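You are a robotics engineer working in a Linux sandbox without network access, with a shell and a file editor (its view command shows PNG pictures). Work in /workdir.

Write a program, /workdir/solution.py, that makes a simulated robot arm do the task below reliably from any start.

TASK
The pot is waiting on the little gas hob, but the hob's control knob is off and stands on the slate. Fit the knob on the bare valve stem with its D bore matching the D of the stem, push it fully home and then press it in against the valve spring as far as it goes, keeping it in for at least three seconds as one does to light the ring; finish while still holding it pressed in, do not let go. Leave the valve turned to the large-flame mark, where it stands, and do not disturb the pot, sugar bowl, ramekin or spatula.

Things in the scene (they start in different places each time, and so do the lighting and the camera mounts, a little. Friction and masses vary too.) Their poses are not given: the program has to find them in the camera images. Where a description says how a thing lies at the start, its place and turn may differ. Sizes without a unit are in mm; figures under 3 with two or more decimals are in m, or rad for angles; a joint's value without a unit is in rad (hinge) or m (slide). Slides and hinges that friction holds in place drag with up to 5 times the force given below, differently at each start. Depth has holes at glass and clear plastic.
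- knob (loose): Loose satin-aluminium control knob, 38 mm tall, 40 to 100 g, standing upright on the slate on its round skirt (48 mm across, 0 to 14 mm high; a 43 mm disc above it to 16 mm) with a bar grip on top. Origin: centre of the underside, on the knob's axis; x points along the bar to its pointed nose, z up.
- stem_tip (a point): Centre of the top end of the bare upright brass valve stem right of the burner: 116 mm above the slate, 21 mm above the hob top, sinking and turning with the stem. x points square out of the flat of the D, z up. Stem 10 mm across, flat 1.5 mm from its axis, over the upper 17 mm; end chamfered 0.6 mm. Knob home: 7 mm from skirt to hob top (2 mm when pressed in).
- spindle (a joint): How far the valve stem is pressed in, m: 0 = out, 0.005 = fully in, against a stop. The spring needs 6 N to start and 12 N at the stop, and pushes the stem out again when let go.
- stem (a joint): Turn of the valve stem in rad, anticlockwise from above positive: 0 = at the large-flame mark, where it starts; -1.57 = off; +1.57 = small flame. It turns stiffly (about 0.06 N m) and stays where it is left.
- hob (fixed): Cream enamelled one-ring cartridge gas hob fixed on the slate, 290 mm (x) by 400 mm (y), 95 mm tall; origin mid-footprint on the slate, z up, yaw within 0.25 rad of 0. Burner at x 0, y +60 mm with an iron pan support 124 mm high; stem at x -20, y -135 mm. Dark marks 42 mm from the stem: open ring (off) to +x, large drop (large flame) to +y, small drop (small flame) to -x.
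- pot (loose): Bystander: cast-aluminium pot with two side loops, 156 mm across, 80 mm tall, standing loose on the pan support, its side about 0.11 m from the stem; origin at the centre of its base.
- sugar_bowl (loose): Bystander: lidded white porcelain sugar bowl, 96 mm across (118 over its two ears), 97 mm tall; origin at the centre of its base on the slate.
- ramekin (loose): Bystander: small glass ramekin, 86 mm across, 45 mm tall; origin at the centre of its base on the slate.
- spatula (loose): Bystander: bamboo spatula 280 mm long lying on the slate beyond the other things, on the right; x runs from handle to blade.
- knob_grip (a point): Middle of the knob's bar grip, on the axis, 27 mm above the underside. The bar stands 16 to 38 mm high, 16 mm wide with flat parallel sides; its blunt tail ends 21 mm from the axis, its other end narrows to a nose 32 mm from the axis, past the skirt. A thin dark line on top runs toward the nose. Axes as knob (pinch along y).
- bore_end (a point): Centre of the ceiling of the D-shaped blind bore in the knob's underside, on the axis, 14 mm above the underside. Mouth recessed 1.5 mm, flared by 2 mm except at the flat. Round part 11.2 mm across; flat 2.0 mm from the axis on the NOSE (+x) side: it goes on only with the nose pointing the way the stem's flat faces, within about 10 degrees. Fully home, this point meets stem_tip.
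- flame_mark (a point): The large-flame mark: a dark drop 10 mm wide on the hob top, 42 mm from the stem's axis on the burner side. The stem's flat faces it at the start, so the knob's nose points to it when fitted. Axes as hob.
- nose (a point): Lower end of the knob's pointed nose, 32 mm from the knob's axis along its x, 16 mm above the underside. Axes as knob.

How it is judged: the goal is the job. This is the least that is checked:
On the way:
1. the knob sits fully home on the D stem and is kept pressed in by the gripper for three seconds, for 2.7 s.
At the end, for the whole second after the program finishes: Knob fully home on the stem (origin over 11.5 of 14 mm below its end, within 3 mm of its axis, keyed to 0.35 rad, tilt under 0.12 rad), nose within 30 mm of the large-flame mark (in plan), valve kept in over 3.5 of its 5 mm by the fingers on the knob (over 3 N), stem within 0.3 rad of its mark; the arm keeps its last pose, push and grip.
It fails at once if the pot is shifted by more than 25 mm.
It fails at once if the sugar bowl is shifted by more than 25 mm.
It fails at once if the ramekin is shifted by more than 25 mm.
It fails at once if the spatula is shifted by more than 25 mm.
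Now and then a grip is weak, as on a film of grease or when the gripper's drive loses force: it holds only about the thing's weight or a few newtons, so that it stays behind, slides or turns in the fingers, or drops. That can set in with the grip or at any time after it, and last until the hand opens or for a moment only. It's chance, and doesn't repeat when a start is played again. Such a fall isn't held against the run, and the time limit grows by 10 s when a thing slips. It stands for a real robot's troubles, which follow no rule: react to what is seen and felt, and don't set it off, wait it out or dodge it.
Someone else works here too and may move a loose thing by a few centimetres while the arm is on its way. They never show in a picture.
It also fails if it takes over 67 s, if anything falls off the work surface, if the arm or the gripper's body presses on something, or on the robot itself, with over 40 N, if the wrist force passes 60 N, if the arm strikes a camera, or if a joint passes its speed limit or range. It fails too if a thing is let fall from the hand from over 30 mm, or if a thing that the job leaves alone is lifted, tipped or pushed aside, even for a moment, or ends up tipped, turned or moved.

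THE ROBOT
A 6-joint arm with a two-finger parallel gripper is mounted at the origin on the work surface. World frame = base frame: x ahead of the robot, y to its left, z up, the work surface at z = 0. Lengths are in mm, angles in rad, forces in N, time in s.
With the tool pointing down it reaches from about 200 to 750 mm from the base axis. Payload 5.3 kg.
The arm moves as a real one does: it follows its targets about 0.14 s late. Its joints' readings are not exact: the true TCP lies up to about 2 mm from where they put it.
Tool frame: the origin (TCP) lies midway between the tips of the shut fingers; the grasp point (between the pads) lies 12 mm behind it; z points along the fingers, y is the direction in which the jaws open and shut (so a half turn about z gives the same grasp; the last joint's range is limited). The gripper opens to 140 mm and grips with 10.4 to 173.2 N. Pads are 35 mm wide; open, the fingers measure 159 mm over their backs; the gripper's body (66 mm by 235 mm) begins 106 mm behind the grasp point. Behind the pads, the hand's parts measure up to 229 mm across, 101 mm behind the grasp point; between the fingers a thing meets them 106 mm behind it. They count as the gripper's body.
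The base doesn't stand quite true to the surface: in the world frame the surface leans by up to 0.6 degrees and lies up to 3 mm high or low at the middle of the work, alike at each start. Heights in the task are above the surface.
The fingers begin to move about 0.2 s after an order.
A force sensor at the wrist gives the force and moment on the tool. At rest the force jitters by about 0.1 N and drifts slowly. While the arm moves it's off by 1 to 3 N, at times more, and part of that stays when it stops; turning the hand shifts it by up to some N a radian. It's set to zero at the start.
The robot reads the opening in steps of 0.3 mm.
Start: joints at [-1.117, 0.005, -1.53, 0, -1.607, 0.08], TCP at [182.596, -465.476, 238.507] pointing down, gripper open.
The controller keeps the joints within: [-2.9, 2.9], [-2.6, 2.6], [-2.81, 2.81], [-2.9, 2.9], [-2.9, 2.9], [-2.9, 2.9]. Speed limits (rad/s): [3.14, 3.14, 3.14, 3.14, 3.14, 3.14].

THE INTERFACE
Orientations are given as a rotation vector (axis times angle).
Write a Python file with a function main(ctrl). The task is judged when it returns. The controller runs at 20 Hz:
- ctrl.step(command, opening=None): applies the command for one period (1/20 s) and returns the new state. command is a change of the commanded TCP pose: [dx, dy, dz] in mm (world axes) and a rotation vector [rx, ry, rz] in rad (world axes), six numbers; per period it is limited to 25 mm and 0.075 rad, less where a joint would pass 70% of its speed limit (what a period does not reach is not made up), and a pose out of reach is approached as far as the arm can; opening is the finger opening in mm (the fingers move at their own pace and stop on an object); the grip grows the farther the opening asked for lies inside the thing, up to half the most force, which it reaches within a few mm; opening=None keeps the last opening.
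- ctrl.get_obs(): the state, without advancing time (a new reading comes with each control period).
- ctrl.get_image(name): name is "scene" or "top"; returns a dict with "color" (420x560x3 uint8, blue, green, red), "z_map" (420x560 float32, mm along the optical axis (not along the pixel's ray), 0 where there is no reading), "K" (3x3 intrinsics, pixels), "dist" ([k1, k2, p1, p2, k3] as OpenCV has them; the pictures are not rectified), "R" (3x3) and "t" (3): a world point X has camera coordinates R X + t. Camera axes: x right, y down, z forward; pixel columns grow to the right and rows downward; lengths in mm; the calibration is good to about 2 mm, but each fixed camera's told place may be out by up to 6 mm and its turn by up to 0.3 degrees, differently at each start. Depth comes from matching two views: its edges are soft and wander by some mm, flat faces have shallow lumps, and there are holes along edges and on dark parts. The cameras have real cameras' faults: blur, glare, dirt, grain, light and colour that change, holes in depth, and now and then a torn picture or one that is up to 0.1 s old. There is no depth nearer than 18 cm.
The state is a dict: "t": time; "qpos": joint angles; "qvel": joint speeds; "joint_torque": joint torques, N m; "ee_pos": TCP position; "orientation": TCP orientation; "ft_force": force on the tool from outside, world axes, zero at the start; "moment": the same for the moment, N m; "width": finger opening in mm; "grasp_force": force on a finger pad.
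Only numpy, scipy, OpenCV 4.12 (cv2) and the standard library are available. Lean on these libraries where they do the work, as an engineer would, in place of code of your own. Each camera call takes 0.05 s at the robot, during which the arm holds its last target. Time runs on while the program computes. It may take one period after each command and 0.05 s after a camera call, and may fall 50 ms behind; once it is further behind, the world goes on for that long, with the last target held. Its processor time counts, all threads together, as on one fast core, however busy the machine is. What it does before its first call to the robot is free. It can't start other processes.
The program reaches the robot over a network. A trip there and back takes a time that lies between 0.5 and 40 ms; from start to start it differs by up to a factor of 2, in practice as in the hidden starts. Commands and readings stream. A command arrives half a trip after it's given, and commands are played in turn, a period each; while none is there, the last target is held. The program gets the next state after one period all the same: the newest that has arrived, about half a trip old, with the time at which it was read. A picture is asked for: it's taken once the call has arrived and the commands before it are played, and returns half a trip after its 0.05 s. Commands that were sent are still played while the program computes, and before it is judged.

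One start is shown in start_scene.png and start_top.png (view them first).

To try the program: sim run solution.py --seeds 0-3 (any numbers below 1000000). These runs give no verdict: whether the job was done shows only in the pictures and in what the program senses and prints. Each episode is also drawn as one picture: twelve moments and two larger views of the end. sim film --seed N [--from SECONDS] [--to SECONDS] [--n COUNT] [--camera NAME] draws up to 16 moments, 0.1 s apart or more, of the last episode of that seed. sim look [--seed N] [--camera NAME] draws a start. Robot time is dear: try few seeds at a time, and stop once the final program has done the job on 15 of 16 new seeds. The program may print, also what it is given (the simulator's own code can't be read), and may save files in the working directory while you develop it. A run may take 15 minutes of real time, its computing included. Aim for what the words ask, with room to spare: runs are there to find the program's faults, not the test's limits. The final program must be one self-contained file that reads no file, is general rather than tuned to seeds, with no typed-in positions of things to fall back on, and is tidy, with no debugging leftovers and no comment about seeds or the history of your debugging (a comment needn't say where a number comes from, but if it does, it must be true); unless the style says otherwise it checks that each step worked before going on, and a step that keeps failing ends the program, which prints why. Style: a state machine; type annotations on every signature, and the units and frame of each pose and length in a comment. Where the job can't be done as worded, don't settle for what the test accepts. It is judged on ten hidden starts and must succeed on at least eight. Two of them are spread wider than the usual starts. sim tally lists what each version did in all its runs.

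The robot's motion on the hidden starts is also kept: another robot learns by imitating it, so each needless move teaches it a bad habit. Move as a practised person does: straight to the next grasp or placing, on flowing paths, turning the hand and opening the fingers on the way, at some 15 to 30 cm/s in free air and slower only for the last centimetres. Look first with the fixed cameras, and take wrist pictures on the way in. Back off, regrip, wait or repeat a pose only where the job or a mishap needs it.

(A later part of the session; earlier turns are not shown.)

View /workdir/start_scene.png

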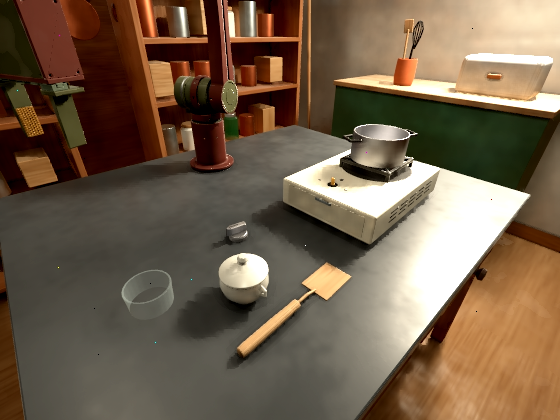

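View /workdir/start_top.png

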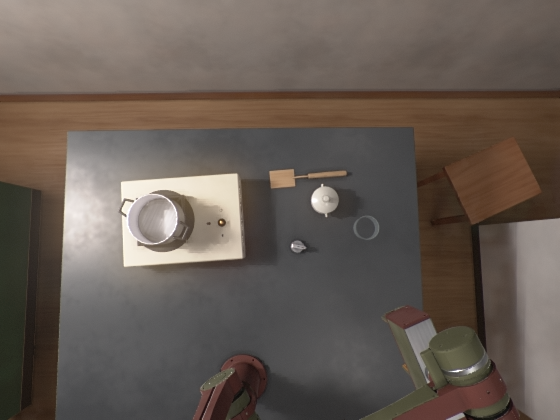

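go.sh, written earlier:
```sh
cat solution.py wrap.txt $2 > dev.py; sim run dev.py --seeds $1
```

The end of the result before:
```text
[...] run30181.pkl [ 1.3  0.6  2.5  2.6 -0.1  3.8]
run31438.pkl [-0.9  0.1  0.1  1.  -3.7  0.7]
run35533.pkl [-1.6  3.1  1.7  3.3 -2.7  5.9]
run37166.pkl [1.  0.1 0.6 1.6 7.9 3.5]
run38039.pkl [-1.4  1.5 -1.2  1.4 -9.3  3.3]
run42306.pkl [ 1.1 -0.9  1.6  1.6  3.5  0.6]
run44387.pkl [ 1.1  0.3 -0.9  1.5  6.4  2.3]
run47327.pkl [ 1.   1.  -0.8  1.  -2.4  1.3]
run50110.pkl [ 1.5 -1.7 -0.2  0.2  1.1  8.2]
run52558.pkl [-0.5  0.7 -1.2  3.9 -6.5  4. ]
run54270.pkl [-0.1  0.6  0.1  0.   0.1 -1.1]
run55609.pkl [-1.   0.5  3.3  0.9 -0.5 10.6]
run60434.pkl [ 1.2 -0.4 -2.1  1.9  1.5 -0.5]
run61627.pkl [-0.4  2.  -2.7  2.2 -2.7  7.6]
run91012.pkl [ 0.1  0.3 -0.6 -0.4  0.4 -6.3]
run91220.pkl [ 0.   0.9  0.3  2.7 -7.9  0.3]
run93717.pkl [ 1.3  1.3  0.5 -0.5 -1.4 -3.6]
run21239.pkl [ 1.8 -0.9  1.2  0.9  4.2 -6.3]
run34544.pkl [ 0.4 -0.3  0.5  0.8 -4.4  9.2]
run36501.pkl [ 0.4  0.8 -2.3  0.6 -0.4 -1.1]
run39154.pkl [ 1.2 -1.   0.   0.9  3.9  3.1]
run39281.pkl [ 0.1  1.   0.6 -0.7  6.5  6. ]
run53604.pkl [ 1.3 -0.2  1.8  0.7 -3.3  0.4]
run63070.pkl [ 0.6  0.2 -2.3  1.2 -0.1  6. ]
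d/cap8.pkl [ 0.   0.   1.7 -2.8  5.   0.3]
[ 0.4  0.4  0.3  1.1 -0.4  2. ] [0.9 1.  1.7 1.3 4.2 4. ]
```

```bash
cd /workdir; sim run solution.py --seeds 1007 | cut -c1-200; sim run solution.py --seeds 2000-2007 | grep -v drawn | cut -c1-200;  sim run solution.py --seeds 2008-2015 | grep -v drawn| cut -c1-200; sim tally | tail -2
```

```text
seed 1007: ran (17.67 s, 0.29 s of it while the program computed)
  peaks (forces smoothed over 0.04 s; joint_speed as a share of its limit): {'wrist_N': 22.93, 'joint_speed': 0.32}; upsets: ['knob was moved 19 mm at 1.8 s']
  printed:
    2.9 s: the knob has been moved; next FIND_AGAIN
    11.0 s: the stem is not in the bore yet; next SEARCH
    Done: the knob is home, 1.0 mm from the stem's axis by camera, and held pressed in with 23 N.
seed 1007 drawn, picture: /workdir/pics/film_68_1007.png
1 run
seed 2000: ran (15.54 s, 0.28 s of it while the program computed)
  peaks (forces smoothed over 0.04 s; joint_speed as a share of its limit): {'wrist_N': 22.35, 'joint_speed': 0.22}; upsets: ['knob was moved 18 mm at 2.0 s']
  printed:
    3.1 s: the knob has been moved; next FIND_AGAIN
    Done: the knob is home, 1.6 mm from the stem's axis by camera, and held pressed in with 23 N.
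seed 2001: ran (15.87 s, 0.26 s of it while the program computed)
  peaks (forces smoothed over 0.04 s; joint_speed as a share of its limit): {'wrist_N': 24.24, 'joint_speed': 0.33}
  printed:
    Done: the knob is home, 1.3 mm from the stem's axis by camera, and held pressed in with 24 N.
seed 2002: ran (14.18 s, 0.26 s of it while the program computed)
  peaks (forces smoothed over 0.04 s; joint_speed as a share of its limit): {'wrist_N': 18.68, 'joint_speed': 0.24}
  printed:
    Done: the knob is home, 1.7 mm from the stem's axis by camera, and held pressed in with 19 N.
seed 2003: ran (14.57 s, 0.26 s of it while the program computed)
  peaks (forces smoothed over 0.04 s; joint_speed as a share of its limit): {'wrist_N': 20.84, 'joint_speed': 0.27}
  printed:
    Done: the knob is home, 1.6 mm from the stem's axis by camera, and held pressed in with 22 N.
seed 2004: ran (16.12 s, 0.23 s of it while the program computed)
  peaks (forces smoothed over 0.04 s; joint_speed as a share of its limit): {'wrist_N': 26.07, 'joint_speed': 0.29}; upsets: ['knob was moved 35 mm at 1.8 s']
  printed:
    2.8 s: the knob has been moved; next FIND_AGAIN
    Done: the knob is home, 1.5 mm from the stem's axis by camera, and held pressed in with 25 N.
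seed 2005: ran (15.76 s, 0.33 s of it while the program computed)
  peaks (forces smoothed over 0.04 s; joint_speed as a share of its limit): {'wrist_N': 20.19, 'joint_speed': 0.23}; upsets: ['knob was moved 27 mm at 2.0 s']
  printed:
    2.7 s: the knob has been moved; next FIND_AGAIN
    Done: the knob is home, 0.5 mm from the stem's axis by camera, and held pressed in with 20 N.
seed 2006: ran (16.53 s, 0.25 s of it while the program computed)
  peaks (forces smoothed over 0.04 s; joint_speed as a share of its limit): {'wrist_N': 19.98, 'joint_speed': 0.33}; upsets: ['knob was moved 24 mm at 2.2 s']
  printed:
    3.2 s: the knob has been moved; next FIND_AGAIN
    Done: the knob is home, 3.3 mm from the stem's axis by camera, and held pressed in with 21 N.
seed 2007: ran (16.2 s, 0.38 s of it while the program computed)
  peaks (forces smoothed over 0.04 s; joint_speed as a share of its limit): {'wrist_N': 19.92, 'joint_speed': 0.22}; upsets: ['knob was moved 34 mm at 1.5 s']
  printed:
    2.4 s: the knob has been moved; next FIND_AGAIN
    Done: the knob is home, 1.4 mm from the stem's axis by camera, and held pressed in with 20 N.
8 run
seed 2008: ran (17.24 s, 0.23 s of it while the program computed)
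  peaks (forces smoothed over 0.04 s; joint_speed as a share of its limit): {'wrist_N': 21.16, 'joint_speed': 0.44}
  printed:
    4.9 s: the knob slipped out of the fingers; next FIND_AGAIN
    Done: the knob is home, 2.2 mm from the stem's axis by camera, and held pressed in with 22 N.
seed 2009: ran (19.92 s, 0.31 s of it while the program computed)
  peaks (forces smoothed over 0.04 s; joint_speed as a share of its limit): {'wrist_N': 19.77, 'joint_speed': 0.33}; upsets: ['knob was moved 31 mm at 2.3 s']
  printed:
    3.4 s: the knob has been moved; next FIND_AGAIN
    6.5 s: the knob slipped out of the fingers; next FIND_AGAIN
    Done: the knob is home, 2.0 mm from the stem's axis by camera, and held pressed in with 21 N.
seed 2010: ran (17.86 s, 0.28 s of it while the program computed)
  peaks (forces smoothed over 0.04 s; joint_speed as a share of its limit): {'wrist_N': 21.23, 'joint_speed': 0.27}
  printed:
    4.6 s: the knob slipped out of the fingers; next FIND_AGAIN
    Done: the knob is home, 1.7 mm from the stem's axis by camera, and held pressed in with 22 N.
seed 2011: ran (16.05 s, 0.36 s of it while the program computed)
  peaks (forces smoothed over 0.04 s; joint_speed as a share of its limit): {'wrist_N': 23.54, 'joint_speed': 0.22}; upsets: ['knob was moved 30 mm at 2.2 s']
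  printed:
    2.9 s: the knob has been moved; next FIND_AGAIN
    Done: the knob is home, 2.9 mm from the stem's axis by camera, and held pressed in with 23 N.
seed 2012: ran (16.48 s, 0.24 s of it while the program computed)
  peaks (forces smoothed over 0.04 s; joint_speed as a share of its limit): {'wrist_N': 26.63, 'joint_speed': 0.38}
  printed:
    9.8 s: the stem is not in the bore yet; next SEARCH
    Done: the knob is home, 1.9 mm from the stem's axis by camera, and held pressed in with 27 N.
seed 2013: ran (15.16 s, 0.23 s of it while the program computed)
  peaks (forces smoothed over 0.04 s; joint_speed as a share of its limit): {'wrist_N': 22.71, 'joint_speed': 0.27}; upsets: ['knob was moved 24 mm at 2.0 s']
  printed:
    3.0 s: the knob has been moved; next FIND_AGAIN
    Done: the knob is home, 1.2 mm from the stem's axis by camera, and held pressed in with 23 N.
seed 2014: ran (16.08 s, 0.3 s of it while the program computed)
  peaks (forces smoothed over 0.04 s; joint_speed as a share of its limit): {'wrist_N': 21.43, 'joint_speed': 0.49}; upsets: ['knob was moved 28 mm at 2.0 s']
  printed:
    2.9 s: the knob has been moved; next FIND_AGAIN
    Done: the knob is home, 1.4 mm from the stem's axis by camera, and held pressed in with 22 N.
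seed 2015: stopped at 7.65 s: the force at the wrist passed 60 N (7.65 s, 0.24 s of it while the program computed)
  peaks (forces smoothed over 0.04 s; joint_speed as a share of its limit): {'wrist_N': 60.35, 'joint_speed': 0.48}; upsets: ['knob was moved 31 mm at 2.2 s']
  printed:
    3.1 s: the knob has been moved; next FIND_AGAIN
    5.1 s: the fingers met something on the way down; next FIND_AGAIN
    7.6 s: the fingers met something on the way down; next FIND_AGAIN
8 run
version 15, solution.py: 16 runs, on seeds 1000-1015; peak wrist force 25 N, highest fall 0 mm, largest shift of a thing to be left alone 0 mm
version 16, solution.py as it stands: 17 runs, on seeds 1007,2000-2015; peak wrist force 60 N, highest fall 0 mm, largest shift of a thing to be left alone 6 mm
```

```bash
cd /workdir; sim film --seed 2015 --from 2.8 --to 7.6 --n 12; ls -t pics | head -3; mv d/run*.pkl d/old/; sed -i 's/        k=f/        k=f/' wrap.txt; python3 - <<'E'
w=open('wrap.txt').read()
if 'def mish' not in w:
    open('dump.txt','w').write('''
def _dump(j):
    if hasattr(j,'_n'):
        pickle.dump(dict(log=j.ctrl.log,pics=j.ctrl.pics[:36],notes=[]),open('/workdir/d/x2015.pkl','wb')); j.find_again=None; raise SystemExit
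    j._n=1
DEV['find_again']=_dump
''')
E
cp pics/$(ls -t pics | head -1) f1.png; sh go.sh 2015 dump.txt | cut -c1-220
```

View /workdir/f1.png

```text
picture: /workdir/pics/part_0_2015.png
part_0_2015.png
film_84_2015.png
film_84_2014.png
seed 2015: stopped at 5.32 s: the program stopped with an error, or used up its computing time (5.32 s, 0.46 s of it while the program computed)
  peaks (forces smoothed over 0.04 s; joint_speed as a share of its limit): {'wrist_N': 44.82, 'joint_speed': 0.48}; upsets: ['knob was moved 31 mm at 2.3 s']
  printed:
     0.90 survey     pose [ 184.4 -467.1  240.5   -1.2] F [0. 0. 0.] w 140.2 g 0 under 240.5 (array([ 542.9, -197.6,    0. ]), 23, array([582. , -15.6]), array([-1.6,  1.8]))
    3.3 s: the knob has been moved; next FIND_AGAIN
     3.28 reach      pose [ 538.3 -199.1  112.7   -2.7] F [1.6 0.5 0.5] w 32.9 g 0 under 112.7 
     3.85 find_again pose [ 543.3 -198.1   84.5   -2.7] F [-0.1  0.2 -0. ] w 32.9 g 0 under 84.5 (array([ 573.3, -205.4,    0. ]), 25, array([582. , -15.6]), array([-1.6,  1.8]))
     4.80 reach      pose [ 566.5 -203.8   93.4   -2.7] F [-0.1  0.3  0.9] w 32.9 g 0 under 93.4 
    5.3 s: the fingers met something on the way down; next FIND_AGAIN
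     5.30 descend    pose [ 575.2 -206.5   43.1   -2.7] F [-6.8  7.  49.3] w 32.9 g 25 under 43.1 
    run 81945
seed 2015 drawn, picture: /workdir/pics/film_85_2015.png
1 run
```

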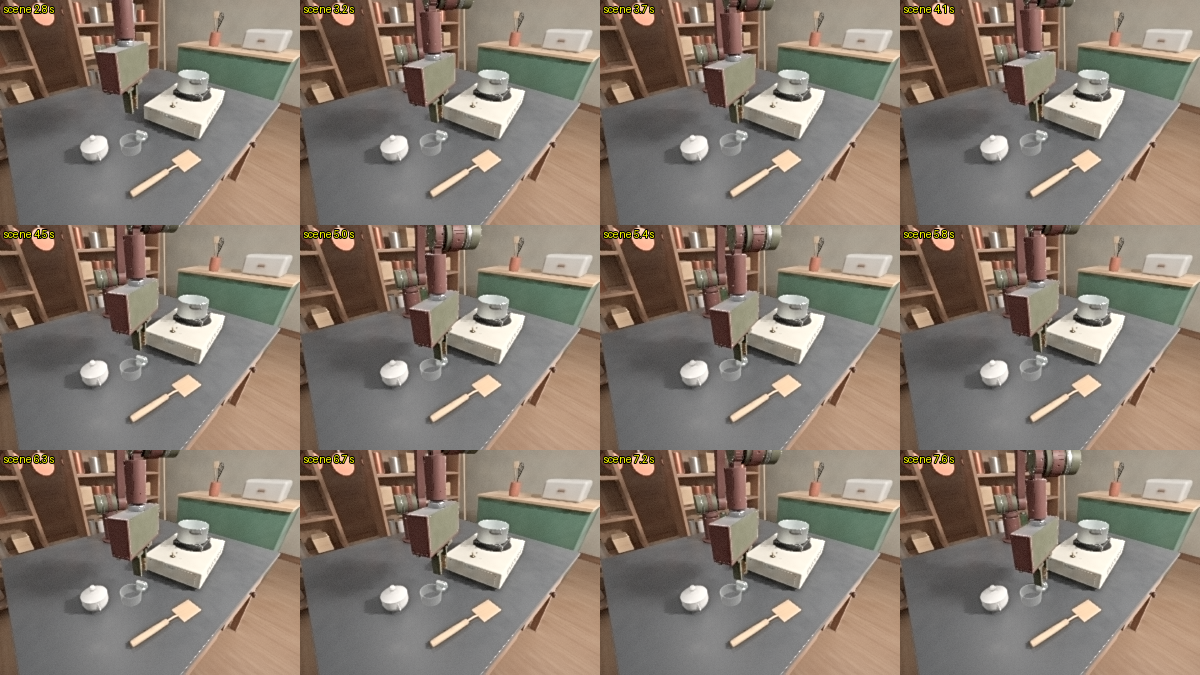

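```bash
cd /workdir && cat solution.py
```

```bash
cd /workdir && cat go.sh wrap.txt dump.txt ds.py; ls d d/old | head -100; sim tally | tail -30
```

```text
"""Fit the hob's control knob on its valve stem, press it in and keep it there.

Units: mm, rad, N, s. Unless a comment says otherwise, positions, yaws and forces are in
the SLATE frame: the world frame tipped (by under a degree) so that z = 0 is the slate.
A pose is [x, y, z, yaw]. The hand always points down; its yaw is that of the tool's x axis.
"""
from __future__ import annotations

from collections import deque
from dataclasses import dataclass
from enum import Enum, auto
from typing import Any, Callable

import cv2
import numpy as np
from scipy import ndimage
from scipy.optimize import approx_fprime, least_squares
from scipy.spatial.transform import Rotation

Array = np.ndarray
Frame = dict[str, Any]  # as ctrl.get_image returns it
Window = tuple[slice, slice]  # rows and columns of a picture

PERIOD = 0.05  # s
# How the base stands to the slate, measured by touch: z = SLATE_PLANE . [x, y, 1] (mm, world).
SLATE_PLANE = np.array([0.0075, -0.0079, -7.5])

# The knob, mm in its own frame (origin under its axis, x toward the nose).
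SKIRT_RADIUS, SKIRT_TOP = 24.0, 14.0
DISC_RADIUS, DISC_TOP = 21.5, 16.0
BAR_WIDTH = 16.0
BORE_END = 14.0
# The bar as half-spaces: rows [a, b, c, d] with a x + b y + c z <= d.
BAR_FACES = np.array([[0, 0, 1, 38], [0, 1, 0, 8], [0, -1, 0, 8], [-1, 0, 0, 21],
                      [0.55, 1, 0.06, 20.4], [0.55, -1, 0.06, 20.4], [1, 0, 0.15, 34.4],
                      [0, 0, -1, -16]], np.float32)

# The hob, mm in its own frame (origin mid-footprint on the slate).
HOB_SIZE = np.array([290.0, 400.0])
HOB_TOP, STEM_TIP = 95.0, 116.0
STEM_ON_HOB = np.array([-20.0, -135.0])
BURNER_ON_HOB, BURNER_RADIUS = np.array([0.0, 60.0]), 125.0  # holds the pot and its support
FREE_SPOT_ON_HOB = np.array([65.0, -135.0])  # bare enamel, where the knob can be set down
STEM_RADIUS, COLLAR_RADIUS, STEM_TRAVEL = 5.0, 13.0, 5.0
HOME = STEM_TIP - BORE_END  # mm: height of the knob's underside when home, valve out

REACH = (200.0, 780.0)  # mm from the base axis: where things are looked for
WRIST_RANGE = 2.7  # rad: the part of the last joint's range that is used
OPEN, SHUT = 33.0, 8.0  # mm: finger openings; open, their backs barely pass the knob's skirt
TRAVEL_HEIGHT = 125.0  # mm: the hand's or the knob's lowest point clears all but the pot
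HOP_HEIGHT = 105.0  # mm: clears the things on the slate and the hob's edge
LOOK_HEIGHT = 90.0  # mm: the fingertips over the knob's foot while the scene camera looks at it
APPROACH_HEIGHT = 50.0  # mm: the fingertips over the knob's foot where the slow descent begins
HOVER_HEIGHT = 130.0  # mm: the knob's underside when it is sighted over the stem
SPEED, TURN_SPEED, RAMP = 280.0, 1.2, 0.5  # mm/s, rad/s, s
FIRM_GRIP = 50.0  # N on a pad
SPRING_AT_STOP, PRESS_FORCE = 12.0, 17.0  # N
HOLD_TIME = 3.4  # s
# Where the knob is slid when it lands beside the bore: mm from the aim, along and across the
# scene camera's line of sight. Much farther out, the stem would drop into the hollow skirt.
SEARCH_PATH = np.array([[5, 0], [-6, 0], [-5, 3.5], [6, 3.5], [6, -3.5], [-5, -3.5]], float)
MAX_VISITS = 8  # of any one state
MAX_SEARCHES = 3  # with any one grip


def wrap(angle: float) -> float:
    """The same angle in -pi..pi (rad)."""
    return (angle + np.pi) % (2 * np.pi) - np.pi


def heading(yaw: float) -> Array:
    """Unit vector in plan at a yaw (rad)."""
    return np.array([np.cos(yaw), np.sin(yaw)])


def limit(vector: Array, length: float) -> Array:
    """A vector shortened, if need be, to a length."""
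    return vector * min(1.0, length / max(np.linalg.norm(vector), 1e-9))


def turn(yaw: float) -> Array:
    """Matrix of a turn about z (rad)."""
    c, s = np.cos(yaw), np.sin(yaw)
    return np.array([[c, -s, 0], [s, c, 0], [0, 0, 1]])


# --------------------------------------------------------------------------- cameras

def within_reach(points: Array) -> Array:
    """Which points (mm) lie ahead of the base and within the arm's reach in plan."""
    radius = np.hypot(points[..., 0], points[..., 1])
    return (radius > REACH[0]) & (radius < REACH[1]) & (points[..., 0] > 100)


def pixel_rays(frame: Frame) -> Array:
    """Each pixel's ray in camera axes, per mm of depth."""
    x, y = cv2.initInverseRectificationMap(frame["K"], np.asarray(frame["dist"], float), None, np.eye(3),
                                           frame["z_map"].shape[::-1], cv2.CV_32FC1)
    return np.dstack([x, y, np.ones_like(x)])


def fit_slate(frame: Frame) -> Array:
    """The slate as one frame shows it: z = plane . [x, y, 1] (mm, world)."""
    depth = frame["z_map"][::4, ::4]
    points = ((pixel_rays(frame)[::4, ::4] * depth[..., None])[depth > 0] - frame["t"]) @ frame["R"]
    points = points[within_reach(points) & (np.abs(points[:, 2]) < 30)]
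    design = np.c_[points[:, :2], np.ones(len(points))]
    inliers = np.ones(len(points), bool)
    for _ in range(4):
        plane = np.linalg.lstsq(design[inliers], points[inliers, 2], rcond=None)[0]
        error = points[:, 2] - design @ plane
        inliers = np.abs(error) < 2.5 * error[inliers].std()
    return plane


def lean_of(plane: Array) -> Rotation:
    """The small turn that takes the z axis to the normal of z = plane . [x, y, 1]."""
    return Rotation.from_rotvec([plane[1], -plane[0], 0.0])


LEAN = lean_of(SLATE_PLANE)  # slate axes to world axes


def from_world(point: Array) -> Array:
    """A world point (mm) in the slate frame."""
    return LEAN.inv().apply(point - [0, 0, SLATE_PLANE[2]])


class Camera:
    """A fixed camera whose told tilt and height are put right by the slate plane that it sees."""

    def __init__(self, frame: Frame) -> None:
        plane = fit_slate(frame)
        self.matrix, self.dist = frame["K"], np.asarray(frame["dist"], float)
        told = -frame["R"].T @ frame["t"]  # mm, world
        self.centre = np.r_[from_world(told)[:2], told[2] - plane @ [*told[:2], 1]]  # mm
        self.rotation = frame["R"] @ lean_of(plane).as_matrix()  # slate axes to camera axes
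        self.rays = pixel_rays(frame) @ self.rotation.astype(np.float32)  # per mm of depth

    def project(self, points: Array) -> Array:
        """Pixels (column, row) of points (mm)."""
        return cv2.projectPoints(np.reshape(points, (-1, 3)).astype(float),
                                 cv2.Rodrigues(self.rotation)[0], -self.rotation @ self.centre,
                                 self.matrix, self.dist)[0].reshape(-1, 2)

    def window(self, point: Array, radius: float) -> Window:
        """The part of the picture within a radius (mm) of a point (mm)."""
        half = radius * self.matrix[0, 0] / (self.rotation[2] @ (point - self.centre))
        size = np.array(self.rays.shape[1::-1])
        pixel = self.project(point)[0]
        low = np.clip(np.round(pixel - half), 0, size - 4).astype(int)
        high = np.clip(np.round(pixel + half), low + 4, size).astype(int)
        return slice(low[1], high[1]), slice(low[0], high[0])


class View:
    """Several frames of one camera merged, which evens out grain, holes and torn frames."""

    def __init__(self, camera: Camera, frames: list[Frame]) -> None:
        self.camera, self.frames = camera, frames
        depths = np.array([frame["z_map"] for frame in frames])
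        self.depth = depths.sum(axis=0) / np.maximum((depths > 0).sum(axis=0), 1).astype(np.float32)

    def colour(self, window: Window) -> Array:
        """Blue, green and red in a window."""
        return np.median([frame["color"][window] for frame in self.frames], axis=0).astype(np.float32)

    def points(self, window: Window = (slice(None), slice(None))) -> Array:
        """The point (mm) seen at each pixel of a window; NaN at holes."""
        depth = np.where(self.depth[window] > 0, self.depth[window], np.nan)
        return self.camera.centre.astype(np.float32) + self.camera.rays[window] * depth[..., None]


# --------------------------------------------------------------------------- shape models

def cast_cylinder(origin: Array, rays: Array, radius: float, low: float, high: float) -> tuple[Array, Array]:
    """Depth (mm, inf if missed) at which falling rays (3 x N) meet a cylinder on the z axis
    between two heights (mm), and whether they meet its top."""
    slope = rays[0] ** 2 + rays[1] ** 2 + 1e-9
    nearest = -(origin[0] * rays[0] + origin[1] * rays[1]) / slope
    miss = (origin[0] + nearest * rays[0]) ** 2 + (origin[1] + nearest * rays[1]) ** 2
    half = np.sqrt(np.maximum(radius ** 2 - miss, 0) / slope)
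    top, bottom = (high - origin[2]) / rays[2], (low - origin[2]) / rays[2]
    enter = np.maximum(nearest - half, top)
    return np.where(enter < np.minimum(nearest + half, bottom), enter, np.inf), enter == top


def cast_knob(centre: Array, rays: Array, pose: Array) -> tuple[Array, Array]:
    """Depth (mm, inf if missed) and face number (0 if missed) of rays (3 x N) from a camera
    centre (mm) on the knob at a pose."""
    axes = turn(pose[3]).astype(np.float32)
    origin, rays = ((centre - pose[:3]) @ axes).astype(np.float32), axes.T @ rays  # knob frame
    rate = BAR_FACES[:, :3] @ rays
    crossing = (BAR_FACES[:, 3] - BAR_FACES[:, :3] @ origin)[:, None] / np.where(rate == 0, 1e-9, rate)
    entries = np.where(rate < 0, crossing, -np.inf)
    enter = entries.max(axis=0)
    bar = np.where(enter < np.where(rate >= 0, crossing, np.inf).min(axis=0), enter, np.inf)
    skirt, _ = cast_cylinder(origin, rays, SKIRT_RADIUS, 0, SKIRT_TOP - 2)
    disc, _ = cast_cylinder(origin, rays, DISC_RADIUS, 0, DISC_TOP)
    depth = np.minimum(bar, np.minimum(skirt, disc))
    hit = np.isfinite(depth)
    x, y, z = origin[:, None] + rays * np.where(hit, depth, 0)
    face = np.where(depth == bar, 1 + entries.argmax(axis=0), np.where(z > SKIRT_TOP - 2.1, 8 + (y > 0), 10))
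    face[(face == 1) & (np.abs(y) < 1.3) & (x > 1) & (x < 22)] = 11  # the dark line
    return depth, face * hit


class Patch:
    """A window of a view, against which rendered shapes are compared."""

    FINE = 2  # rays per pixel, each way

    def __init__(self, view: View, point: Array, radius: float) -> None:
        """The window lies within a radius (mm) of a point (mm)."""
        self.centre = view.camera.centre
        self.window = view.camera.window(point, radius)
        self.depth = view.depth[self.window]
        fine = cv2.resize(view.camera.rays[self.window], None, fx=self.FINE, fy=self.FINE)
        self.rays = np.ascontiguousarray(fine.reshape(-1, 3).T)

    def blurred(self, values: Array, sigma: float) -> Array:
        """Values per ray as the camera would see them, blurred by sigma pixels."""
        rows, cols = self.depth.shape
        fine = values.astype(np.float32).reshape(rows * self.FINE, cols * self.FINE, -1)
        return cv2.GaussianBlur(cv2.resize(fine, (cols, rows), interpolation=cv2.INTER_AREA), (0, 0), sigma)

    def floor(self, height: float) -> Array:
        """Depth (mm) per ray of a level surface at a height (mm)."""
        return (height - self.centre[2]) / self.rays[2]

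    def shading_error(self, face: Array, shade: Array, valid: Array) -> Array:
        """What is left of a picture's shades when each face gets the shade that suits it best."""
        cover = self.blurred(np.eye(12, dtype=np.float32)[face], 0.6)[valid]
        shade = shade[valid] - shade[valid].mean()
        return cover @ np.linalg.solve(cover.T @ cover + 0.3 * np.eye(12), cover.T @ shade) - shade


def refine(error: Callable[[Array], Array], start: Array, steps: list[float]) -> tuple[Array, float]:
    """Robust least squares on a rendered shape; steps are the finite differences to use."""
    result = least_squares(error, start, lambda p: approx_fprime(p, error, np.array(steps)),
                           loss="soft_l1", x_scale=steps, max_nfev=7, ftol=2e-3)
    return result.x, result.cost


# --------------------------------------------------------------------------- the hob

@dataclass
class Hob:
    centre: Array  # mm, in plan
    yaw: float  # rad

    def place(self, spot: Array) -> Array:
        """Plan position (mm) of a spot given in the hob's frame (mm)."""
        return self.centre + turn(self.yaw)[:2, :2] @ spot

    def covers(self, points: Array, margin: float) -> Array:
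        """Which points (mm) lie over the footprint, grown by a margin (mm)."""
        local = (points[..., :2] - self.centre) @ turn(self.yaw)[:2, :2]
        return (np.abs(local) < HOB_SIZE / 2 + margin).all(axis=-1)


def find_hob(top: View) -> Hob | None:
    """The hob, from the outline of the largest level area at its height."""
    points = top.points()
    level = ndimage.binary_opening(np.abs(points[..., 2] - HOB_TOP) < 12, iterations=2)
    labels, count = ndimage.label(level)
    if count == 0:
        return None
    plan = points[labels == 1 + np.bincount(labels.ravel())[1:].argmax()][:, :2]
    centre, size, degrees = cv2.minAreaRect(np.ascontiguousarray(plan))
    if np.abs(np.sort(size) - HOB_SIZE).max() > 35:
        return None
    yaw = np.radians(degrees) + (np.pi / 2 if size[0] > size[1] else 0)
    return Hob(np.array(centre), wrap(2 * yaw) / 2)


def stem_from_sides(scene: View, hob: Hob) -> Array | None:
    """Plan position (mm) of the stem, measured off the hob's +x and -y sides in the scene camera's depth."""
    points = scene.points()
    plan = points[(points[..., 2] > 30) & (points[..., 2] < HOB_TOP - 17)][:, :2]
    local = (plan - hob.centre) @ turn(hob.yaw)[:2, :2]  # mm, hob frame
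    shift = np.zeros(2)  # mm, hob frame
    for axis, sign in ((0, 1), (1, -1)):
        off_side = local[:, axis] - sign * (HOB_SIZE[axis] / 2 + 1)  # soft edges swell it by about 1 mm
        along = local[:, 1 - axis]
        off_corners, line = np.abs(along) < HOB_SIZE[1 - axis] / 2 - 25, np.zeros(2)
        for tolerance in (20, 6):  # mm
            near = off_corners & (np.abs(off_side - np.polyval(line, along)) < tolerance)
            if near.sum() < 100:
                return None
            line = np.polyfit(along[near], off_side[near], 1)
        shift[axis] = np.polyval(line, STEM_ON_HOB[1 - axis])
    return hob.place(STEM_ON_HOB + shift)


def find_stem(view: View, rough: Array, tolerance: float) -> Array:
    """Plan position (mm) of the stem in one view, from the dark collar round its foot. Where
    glare leaves no collar within a tolerance (mm) of a rough position (mm), that position stands."""
    camera, expected = view.camera, np.r_[rough, HOB_TOP]
    window = camera.window(expected, 45)
    blue = np.log(view.colour(window)[..., 0] + 10)
    darkness = ndimage.gaussian_filter(blue, 5) - ndimage.gaussian_filter(blue, 2)
    rays = camera.rays[window]
    spots = camera.centre + rays * ((HOB_TOP - camera.centre[2]) / rays[..., 2:])
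    darkness[np.linalg.norm(spots - expected, axis=-1) > 20] = 0
    if darkness.max() < 0.08:
        return rough
    start = spots.reshape(-1, 3)[darkness.argmax()]
    patch = Patch(view, start + [0, 0, 5], 24)
    shade = view.colour(patch.window)[..., 0]
< truncated lines 311-688 >
...get_obs()['t']:.1f} s: {trouble}; next {remedy.name}")
        return remedy

    def lose_grip(self, trouble: str) -> State:
        """The remedy when the knob is no longer held as it should be."""
        self.last_nose = self.arm.pose[3] + self.flat_yaw - self.fitting_yaw
        if self.arm.empty:
            return self.mishap("the knob slipped out of the fingers", State.FIND_AGAIN)
        return self.mishap(trouble, State.SET_DOWN)

    def look(self, name: str, count: int) -> View:
        """Take a number of pictures with one camera."""
        frames = [self.ctrl.get_image(name) for _ in range(count)]
        if name not in self.cameras:
            self.cameras[name] = Camera(frames[0])
        return View(self.cameras[name], frames)

    @property
    def underside(self) -> float:
        """Height (mm) of the held knob's underside; it is lower if the knob has slid in the fingers."""
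        return self.arm.pose[2] - self.grip_height

    @property
    def flat_yaw(self) -> float:
        """Yaw (rad) that the stem's flat faces: toward the large-flame mark."""
        return self.hob.yaw + np.pi / 2

    def offset_from_stem(self, height: float) -> Array:
        """Where the scene camera sees the held knob (mm), from the stem's axis at a height (mm)."""
        place = np.r_[self.stem + self.bias["scene"], height]
        return fit_held_skirt(self.look("scene", 3), np.r_[place, self.flat_yaw]) - place

    def locate_knob(self, views: dict[str, View], least_lead: float) -> bool:
        """Set the knob's pose from the views, if they tell its nose by at least a lead."""
        found = {name: find_knob(view, self.hob, self.arm.pose) for name, view in views.items()}
        found = {name: sighting for name, sighting in found.items() if sighting}
        if not found:
            return False
        best = max(found.values(), key=lambda s: s.quality).poses[0]
        agreeing = {name: s for name, s in found.items() if np.linalg.norm((s.poses[0] - best)[:3]) < 30}
        vote = sum(s.lead * np.cos(s.poses[0][3] - best[3]) for s in agreeing.values())
        if self.last_nose is not None and abs(np.cos(self.last_nose - best[3])) > 0.9:
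            vote += 40 * np.cos(self.last_nose - best[3])  # it has hardly turned, rather than by just a half turn
        nose = best[3] + (np.pi if vote < 0 else 0)
        poses = {name: max(s.poses, key=lambda p: np.cos(p[3] - nose)) for name, s in agreeing.items()}
        plan = np.mean([pose[:2] - self.bias[name] for name, pose in poses.items()], axis=0)
        turns = [wrap(pose[3] - nose) for pose in poses.values()]
        weights = [2 if name == "scene" else 1 for name in poses]  # the scene camera is nearer
        self.knob = np.r_[plan, best[2], nose + np.average(turns, weights=weights)]
        return abs(vote) >= least_lead

    def choose_yaws(self) -> tuple[float, float]:
        """The hand's yaws (rad) for grasping and for fitting: least turning within the wrist's range."""
        def allowed(yaw: float, plan: Array) -> bool:
            base_joint = np.arctan2(plan[1], plan[0]) + 0.08  # rad, near enough
            return abs(base_joint - yaw) < WRIST_RANGE

        start, knob_yaw = self.arm.target[3], wrap(self.knob[3])
        pairs = [(knob_yaw + half * np.pi, self.flat_yaw + (half + 2 * whole) * np.pi)
                 for half in range(-2, 3) for whole in range(-2, 2)]
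        return min((pair for pair in pairs if allowed(pair[0], self.knob) and allowed(pair[1], self.stem)),
                   key=lambda pair: abs(pair[0] - start) + abs(pair[1] - pair[0]))

    def survey(self) -> State:
        """Find the slate, the hob, the stem and the knob before moving."""
        self.cameras.clear()
        views = {name: self.look(name, 3) for name in ("top", "scene")}
        hob = find_hob(views["top"])
        if hob is None:
            return self.mishap("the hob is not seen", State.SURVEY)
        by_sides = stem_from_sides(views["scene"], hob)
        if by_sides is None:
            return self.mishap("the two cameras do not see the same hob", State.SURVEY)
        stems = {"top": find_stem(views["top"], hob.place(STEM_ON_HOB), tolerance=12),
                 "scene": find_stem(views["scene"], by_sides, tolerance=5)}
        self.hob, self.stem = hob, np.mean(list(stems.values()), axis=0)
        self.bias = {name: stem - self.stem for name, stem in stems.items()}
        if not self.locate_knob(views, least_lead=15):
            return self.mishap("the knob is not made out", State.SURVEY)
        return State.REACH

    def reach(self) -> State:
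        """Swing over the knob and down to just above it, and glance whether it is still there."""
        arm, floor = self.arm, self.knob[2]
        grasp_yaw, self.fitting_yaw = self.choose_yaws()
        self.last_nose = self.knob[3]
        short_hop = np.linalg.norm(arm.target[:2] - self.knob[:2]) < 60
        height = max(HOP_HEIGHT if short_hop else TRAVEL_HEIGHT, floor + LOOK_HEIGHT)
        arm.travel(np.r_[self.knob[:2], floor + APPROACH_HEIGHT, grasp_yaw], height)
        arm.step(opening=self.opening)
        arm.play(until=lambda: len(arm.strokes) == 1 and arm.target[2] < floor + LOOK_HEIGHT + 3)
        for _ in range(2):  # a second picture rules out a torn one
            self.knob_seen, gone = glance_at_knob(self.look("scene", 1), self.knob + np.r_[self.bias["scene"], 0, 0])
            if not gone:
                return State.DESCEND
        arm.halt()
        return self.mishap("the knob has been moved", State.FIND_AGAIN)

    def descend(self) -> State:
        """Come down round the bar until the fingertips all but rest on the knob's disc, so
        that they can push on it whatever the grip."""
        arm, floor = self.arm, self.knob[2]
        level = floor + DISC_TOP + 0.6
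        drop = floor + APPROACH_HEIGHT - level
        speed = 70 if self.knob_seen else 25  # mm/s
        arm.tare()
        arm.add([0, 0, -drop, 0], drop / speed, max(arm.time_left - 0.35, 0), ramp=0.3)
        if arm.play(until=lambda: arm.force[2] > 7):
            arm.stop()
            if arm.pose[2] > level + 4:
                self.opening += 6
                return self.mishap("the fingers met something on the way down", State.FIND_AGAIN)
        return State.PINCH

    def pinch(self) -> State:
        """Close on the bar, and check by width and force that it is firmly held."""
        arm, floor = self.arm, self.knob[2]
        for _ in range(14):
            arm.step(opening=SHUT)
            if arm.holding and arm.obs["grasp_force"] > FIRM_GRIP:
                self.grip_height, self.searches = arm.pose[2] - floor, 0
                if floor < HOME:
                    return State.CARRY
                self.aim = arm.pose[:2]  # it was left on the stem
                arm.tare()
                return State.INSERT
        on_bar, on_nothing = arm.holding, arm.empty
        arm.open_fingers()
        if on_bar:
            return self.mishap("the grip is weak", State.PINCH)
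        self.wide_grips += not on_nothing
        if self.wide_grips == 2:
            return self.mishap("the bar cannot be pinched from above: the knob seems tipped over", State.FAILED)
        return self.mishap("the fingers did not close on the bar", State.FIND_AGAIN)

    def carry(self) -> State:
        """Lift the knob over the other things to the stem, turning its nose to the mark."""
        arm = self.arm
        height = HOVER_HEIGHT + self.grip_height
        arm.travel(np.r_[self.stem, height, self.fitting_yaw], height + 10)
        arm.tare()
        if arm.play(until=lambda: arm.empty or np.linalg.norm(arm.force) > 20):
            arm.halt()
            return self.lose_grip("the knob met something on the way")
        arm.settle()
        return State.ALIGN

    def align(self) -> State:
        """Compare knob and stem in one camera, so that its errors cancel, and close the gap."""
        arm = self.arm
        before = arm.pose
        view = self.look("scene", 3)
        arm.step()
        hand = (before + arm.pose)[:3] / 2  # mm, while the pictures were taken
        expected = hand + [*self.bias["scene"], -self.grip_height]  # mm, as that camera has it
        seen = fit_held_skirt(view, np.r_[expected, self.flat_yaw])
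        sag = expected[2] - seen[2]  # mm that the knob has slid down in the fingers
        if not (arm.holding and np.linalg.norm((seen - expected)[:2]) < 16 and -5 < sag < 9):
            return self.lose_grip("the knob has shifted in the fingers")
        sag = sag if sag > 2.5 else 0.0  # less is within the depth's noise
        knob = trace_held_skirt(view, np.r_[seen[:2], expected[2] - sag])
        # The bore's mouth is flared except at the flat, so aim a little toward the nose.
        self.aim = self.stem + expected[:2] - knob + 1.1 * heading(self.flat_yaw)
        arm.tare()
        arm.add([0, 0, STEM_TIP + 1 + sag + self.grip_height - arm.target[2], 0], 0.3, ramp=0.3)
        for _ in range(24):
            error = self.aim - arm.pose[:2]
            if not arm.strokes and np.linalg.norm(error) < 0.8:
                break
            # The joints stick over small moves, so the target leads by what is still missing.
            arm.step(np.r_[limit(self.aim + limit(error, 1.2) - arm.target[:2], 1.5), 0])
        arm.step(np.r_[self.aim - arm.target[:2], 0])
        return State.INSERT

    def yielding(self) -> Array:
        """Sideways nudge (mm, in plan) that lets the stem guide the knob."""
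        side = self.arm.force[:2]
        excess = np.linalg.norm(side) - 1.0 - 0.25 * max(self.arm.force[2], 0)  # N beyond friction
        return limit(side, np.clip(0.07 * excess, 0, 0.3))

    def insert(self) -> State:
        """Lower the knob until the spring pushes back: on the bore's end, or on a miss."""
        arm = self.arm
        while arm.force[2] < 5.5:
            if not arm.holding:
                return self.lose_grip("the knob has shifted in the fingers")
            if self.underside < HOB_TOP - 3:
                return self.lose_grip("the knob met no stem")
            arm.step(np.r_[self.yielding(), -14 * PERIOD])
        if self.underside < HOME + 3:
            return State.PRESS
        # A knob that has slid down in the fingers is home sooner than the arm's height says.
        if self.offset_from_stem(HOME + 5)[2] < 0:
            return State.PRESS
        self.searches += 1
        if self.searches > MAX_SEARCHES:
            return self.lose_grip("the knob keeps catching on the stem")
        return self.mishap("the stem is not in the bore yet", State.SEARCH)

    def search(self) -> State:
        """Slide the knob on the sprung stem until that jumps into the bore: first along the
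        camera's line of sight, where the sighting is least sure."""
        arm = self.arm
        sight = self.stem - self.cameras["scene"].centre[:2]
        height = arm.pose[2] - 2.5  # mm: keeps the stem half pressed in
        for spot in SEARCH_PATH:
            goal = self.aim + turn(np.arctan2(sight[1], sight[0]))[:2, :2] @ spot
            for _ in range(50):
                side, up = arm.force[:2], arm.force[2]
                if not arm.holding:
                    return self.lose_grip("the knob has shifted in the fingers")
                if (up < 4 and arm.pose[2] < height + 1.5) or arm.pose[2] < height - 4:
                    arm.step(np.r_[arm.pose[:2] - arm.target[:2], 0])
                    return State.INSERT
                if np.linalg.norm(goal - arm.pose[:2]) < 1.5:
                    break
                in_flare = np.linalg.norm(side) > 0.55 * up + 0.5
                slide = limit(side, 0.4) if in_flare else limit(goal - arm.pose[:2], 0.7)
                arm.step(np.r_[slide, np.clip(0.15 * (height - arm.pose[2]), -0.2, 0.4)])
        self.last_nose = None  # it may have been mistaken
        return self.mishap("the bore was not found", State.SET_DOWN)

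    def press(self) -> State:
        """Push the valve in to its stop and keep it there, checking that the knob is on the stem's axis."""
        arm = self.arm
        since = arm.obs["t"]  # s: the valve has been fully in since then
        deadline, checked = since + 3 * HOLD_TIME, False
        while arm.obs["t"] < deadline:
            if not arm.holding or self.underside < HOB_TOP - 5:
                return self.lose_grip("the knob has shifted in the fingers")
            up = arm.force[2]
            if up < PRESS_FORCE:
                arm.step(np.r_[self.yielding(), -np.clip(0.05 * (PRESS_FORCE - up), 0.1, 0.45)])
            else:
                arm.step((0, 0, 0.2 if up > 2 * PRESS_FORCE else 0))
            if up < SPRING_AT_STOP + 2:
                since = arm.obs["t"]
            elif arm.obs["t"] - since > HOLD_TIME:
                return State.DONE
            elif arm.obs["t"] - since > 0.5 and not checked:
                offset = self.offset_from_stem(HOME - STEM_TRAVEL)
                self.off_axis = float(np.linalg.norm(offset[:2]))
                if self.off_axis > 8:
                    return self.lose_grip("the stem is in the hollow of the skirt, not in the bore")
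                if not (self.underside < HOME - STEM_TRAVEL + 2 or offset[2] < 4):
                    return self.lose_grip("the knob has stuck short of home")
                checked = True
        return self.lose_grip("the valve would not stay in")

    def set_down(self) -> State:
        """Stand the knob on the hob top beside the stem, to take a fresh grip."""
        arm = self.arm
        clear = HOVER_HEIGHT + 10 + self.grip_height  # mm: TCP height with the knob well off the stem
        arm.lift_to(clear, speed=100)
        goal = np.r_[self.hob.place(FREE_SPOT_ON_HOB), HOB_TOP + 20 + self.grip_height, self.fitting_yaw]
        arm.travel(goal, clear, down_speed=80)
        arm.play()
        arm.settle()
        arm.tare()
        if not arm.empty and not arm.feel_down(HOB_TOP + DISC_TOP - 5, speed=15, force=3):
            return self.mishap("the knob did not come to stand on the hob", State.FAILED)
        arm.open_fingers()
        return State.FIND_AGAIN

    def find_again(self) -> State:
        """Lift the open hand clear and look; draw it aside only if the scene camera alone won't do."""
        arm = self.arm
        arm.step(opening=OPEN)
        floor = HOB_TOP if self.hob.covers(arm.pose, 0) else 0.0
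        arm.lift_to(floor + LOOK_HEIGHT, SPEED)
        arm.settle()
        if self.locate_knob({"scene": self.look("scene", 2)}, least_lead=30):
            return State.REACH
        arm.travel(self.lookout, self.lookout[2])
        arm.play()
        for _ in range(3):
            if self.locate_knob({name: self.look(name, 3) for name in self.cameras}, least_lead=15):
                return State.REACH
        return self.mishap("the knob is not seen standing upright within reach", State.FAILED)


def main(ctrl: Any) -> None:
    Job(ctrl).run()
```

```text
cat solution.py wrap.txt $2 > dev.py; sim run dev.py --seeds $1


# ---- development wrapper
import pickle, glob, os
DEV = {}
class Spy:
    def __init__(s, c): s.c=c; s.log=[]; s.pics=[]; s.state=''; s.job=None
    def get_obs(s): return s.c.get_obs()
    def get_image(s, n):
        im=s.c.get_image(n); s.pics.append((s.state,n,s.c.get_obs(),im)); return im
    def step(s, cmd, opening=None):
        o=s.c.step(cmd,opening); a=s.job.arm
        s.log.append((s.state,a.target.copy(),a.zero.copy(),o)); return o
def main(ctrl):
    np.set_printoptions(precision=1,suppress=True,linewidth=200)
    spy=Spy(ctrl); job=Job(spy); spy.job=job; notes=[]
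    for n in [x.name.lower() for x in State if hasattr(Job,x.name.lower())]:
        def mk(n,f):
            def g():
                spy.state=n
                if n in DEV: DEV[n](job)
                r=f(); a=job.arm
                notes.append((n,dict(pose=a.pose.copy(),gh=job.grip_height,aim=getattr(job,'aim',None),knob=getattr(job,'knob',None))))
                print(f"{ctrl.get_obs()['t']:5.2f} {n:10s} pose {a.pose} F {a.force} w {a.obs['width']:.1f} g {a.obs['grasp_force']:.0f} under {job.underside:.1f}", (job.knob[:3],round(np.degrees(wrap(job.knob[3]))),job.stem,job.bias['scene']) if n in('survey','find_again') and hasattr(job,'knob') else ('aim',job.aim) if n=='align' and hasattr(job,'aim') else '')
                return r
            return g
        setattr(job,n,mk(n,getattr(job,n)))
    try: job.run()
    finally:
        k=f"{int(job.stem[0]*10)%1000:03d}{int(job.stem[1]*10)%100:02d}"; print('run',k)
        pickle.dump(dict(log=spy.log,pics=spy.pics[:36],notes=notes),open(f'/workdir/d/run{k}.pkl','wb'))

def _dump(j):
    if hasattr(j,'_n'):
        pickle.dump(dict(log=j.ctrl.log,pics=j.ctrl.pics[:36],notes=[]),open('/workdir/d/x2015.pkl','wb')); j.find_again=None; raise SystemExit
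    j._n=1
DEV['find_again']=_dump
import pickle,glob,numpy as np,cv2,solution as S
np.set_printoptions(precision=1,suppress=True,linewidth=200)
def cases(files):
  for f in files:
    r=pickle.load(open(f,'rb')); P=r['pics']
    fr={'top':[p[3] for p in P[:3]],'scene':[p[3] for p in P[3:6]]}
    sl=S; cam={n:S.Camera(fr[n][0]) for n in fr}
    V={n:S.View(cam[n],fr[n]) for n in fr}; hob=S.find_hob(V['top']); st={n:S.find_stem(V[n],hob) for n in V}
    al=[p for p in P if p[0]=='align' and p[1]=='scene']; an=[n[1] for n in r['notes'] if n[0]=='align']
    ok=r['notes'][-1][0]=='press'
    for j,n in enumerate(an):
        g=al[3*j:3*j+3]
        if len(g)<3: continue
        truth=S.from_world(r['log'][-1][3]['ee_pos']) if ok and j==len(an)-1 and '54769' not in f else None
        yield dict(name=f.split('run')[1][:-4]+f'.{j}',V=V,hob=hob,st=st,view=S.View(cam['scene'],[p[3] for p in g]),tcp=sl.from_world(g[-1][2]['ee_pos']),gh=n['gh'] if truth is None else truth[2]-96.8,truth=truth,r=r,top=S.View(cam['top'],[p[3] for p in P if p[0]=='align' and p[1]=='top'][2*j:2*j+2] or fr['top']))
def ring(cam,c,rad): 
    a=np.linspace(0,6.29,40); return cam.project(c+np.c_[rad*np.cos(a),rad*np.sin(a),0*a])
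def draw(c,k,Z=10,extra=()):
    cam=c['view'].camera; st=c['st']['scene']; u,v=np.round(cam.project(np.r_[st,122])[0]).astype(int); w=np.s_[v-24:v+16,u-20:u+20]
    im=cv2.resize(c['view'].colour(w),None,fx=Z,fy=Z,interpolation=cv2.INTER_CUBIC).clip(0,255).astype(np.uint8)
    def pl(P,col):
        for p in P: cv2.circle(im,tuple(np.round((p-[u-20,v-24]+.5)*Z-.5).astype(int)),1,col,-1)
    un=c['tcp'][2]-c['gh']
    pl(ring(cam,np.r_[st,95.5],13),(255,0,0)); pl(ring(cam,np.r_[k,un],24),(0,0,255))
    if c['truth'] is not None: pl(ring(cam,np.r_[st+c['tcp'][:2]-c['truth'][:2],un],24),(0,200,0))
    cv2.putText(im,c['name'],(5,20),0,.6,(255,0,255),2)
    return im
if __name__=='__main__':
    import sys
    ims=[];E=[]
    for c in cases(sorted(glob.glob(sys.argv[1]))):
        b=(c['st']['scene']-c['st']['top'])/2; un=c['tcp'][2]-c['gh']; fy=c['hob'].yaw+np.pi/2
        p=S.fit_held_skirt(c['view'],np.r_[c['tcp'][:2]+b,un,fy]); k=S.trace_held_skirt(c['view'],np.r_[p[:2],un])
        ims.append(draw(c,k,6))
        pr=[q[3] for q in c['r']['pics'] if q[0]=='press'][-3:]
        if c['truth'] is None: print(c['name'],p-np.r_[c['tcp'][:2]+b,un]); continue
        k0=c['st']['scene']+c['tcp'][:2]-c['truth'][:2]
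        d=p[:2]-c['view'].camera.centre[:2]; d/=np.linalg.norm(d); B=np.array([d,[d[1],-d[0]]])
        home=np.r_[c['st']['scene'],97,fy]
        fin=S.fit_held_skirt(S.View(c['view'].camera,pr),home)-home[:3] if pr else None
        E.append(np.r_[B@(p[:2]-k0),p[2]-un,B@(k-k0),B@(c['tcp'][:2]+b-k0)]); print(f"{c['name']:8s}",E[-1],fin)
    print('mean',np.mean(E,0),'sd',np.std(E,0))
    while len(ims)%8: ims.append(ims[0]*0)
    cv2.imwrite('a.png',np.vstack([np.hstack(ims[i:i+8]) for i in range(0,len(ims),8)]))
d:
cap0.pkl
cap1.pkl
cap2.pkl
cap3.pkl
cap4.pkl
cap5.pkl
cap6.pkl
cap7.pkl
cap8.pkl
ex1.pkl
ex1_c[-7, 0].pkl
ex1_c[0, -7].pkl
ex1_c[0, 0].pkl
ex1_c[0, 7].pkl
ex1_c[7, 0].pkl
ex1_closed.pkl
ex1_h110.pkl
ex1_h19.pkl
ex1_h60.pkl
ex1_lift.pkl
ex1_s141.pkl
ex1_s150.pkl
ex1_s170.pkl
ex1_start.pkl
old
run81945.pkl
x2015.pkl

d/old:
run0.pkl
run09618.pkl
run1.pkl
run11376.pkl
run12444.pkl
run16260.pkl
run18348.pkl
run2.pkl
run21239.pkl
run29994.pkl
run30181.pkl
run31438.pkl
run34544.pkl
run35533.pkl
run36501.pkl
run37166.pkl
run38039.pkl
run39154.pkl
run39281.pkl
run42306.pkl
run44387.pkl
run47327.pkl
run49714.pkl
run50110.pkl
run52558.pkl
run53604.pkl
run54270.pkl
run54769.pkl
run55609.pkl
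run60434.pkl
run61627.pkl
run61725.pkl
run63070.pkl
run79476.pkl
run91012.pkl
run91220.pkl
run91319.pkl
run93717.pkl
x52558.pkl
versions 1-5: 22 runs
version 6, dev.py: 9 runs, on seeds 5,8-14; peak wrist force 50 N, highest fall 0 mm, largest shift of a thing to be left alone 0 mm
version 7, dev.py: 6 runs, on seeds 8-9,15-18; peak wrist force 27 N, highest fall 0 mm, largest shift of a thing to be left alone 0 mm
version 8, dev.py: 1 runs, on seeds 19; peak wrist force 25 N, highest fall 0 mm, largest shift of a thing to be left alone 0 mm
version 9, dev.py: 1 runs, on seeds 20; peak wrist force 10 N, highest fall 47 mm, largest shift of a thing to be left alone 23 mm
version 10, dev.py: 1 runs, on seeds 21; peak wrist force 29 N, highest fall 13 mm, largest shift of a thing to be left alone 0 mm
version 11, dev.py: 1 runs, on seeds 22; peak wrist force 24 N, highest fall 0 mm, largest shift of a thing to be left alone 0 mm
version 12, dev.py: 1 runs, on seeds 19; peak wrist force 25 N, highest fall 72 mm, largest shift of a thing to be left alone 0 mm
version 13, dev.py: 1 runs, on seeds 22; peak wrist force 23 N, highest fall 0 mm, largest shift of a thing to be left alone 0 mm
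version 14, dev.py: 8 runs, on seeds 23-30; peak wrist force 24 N, highest fall 0 mm, largest shift of a thing to be left alone 0 mm
version 15, solution.py: 16 runs, on seeds 1000-1015; peak wrist force 25 N, highest fall 0 mm, largest shift of a thing to be left alone 0 mm
version 16, solution.py as it stands: 17 runs, on seeds 1007,2000-2015; peak wrist force 60 N, highest fall 0 mm, largest shift of a thing to be left alone 6 mm
version 17, dev.py: 1 runs, on seeds 2015; peak wrist force 45 N, highest fall 0 mm, largest shift of a thing to be left alone 2 mm
```

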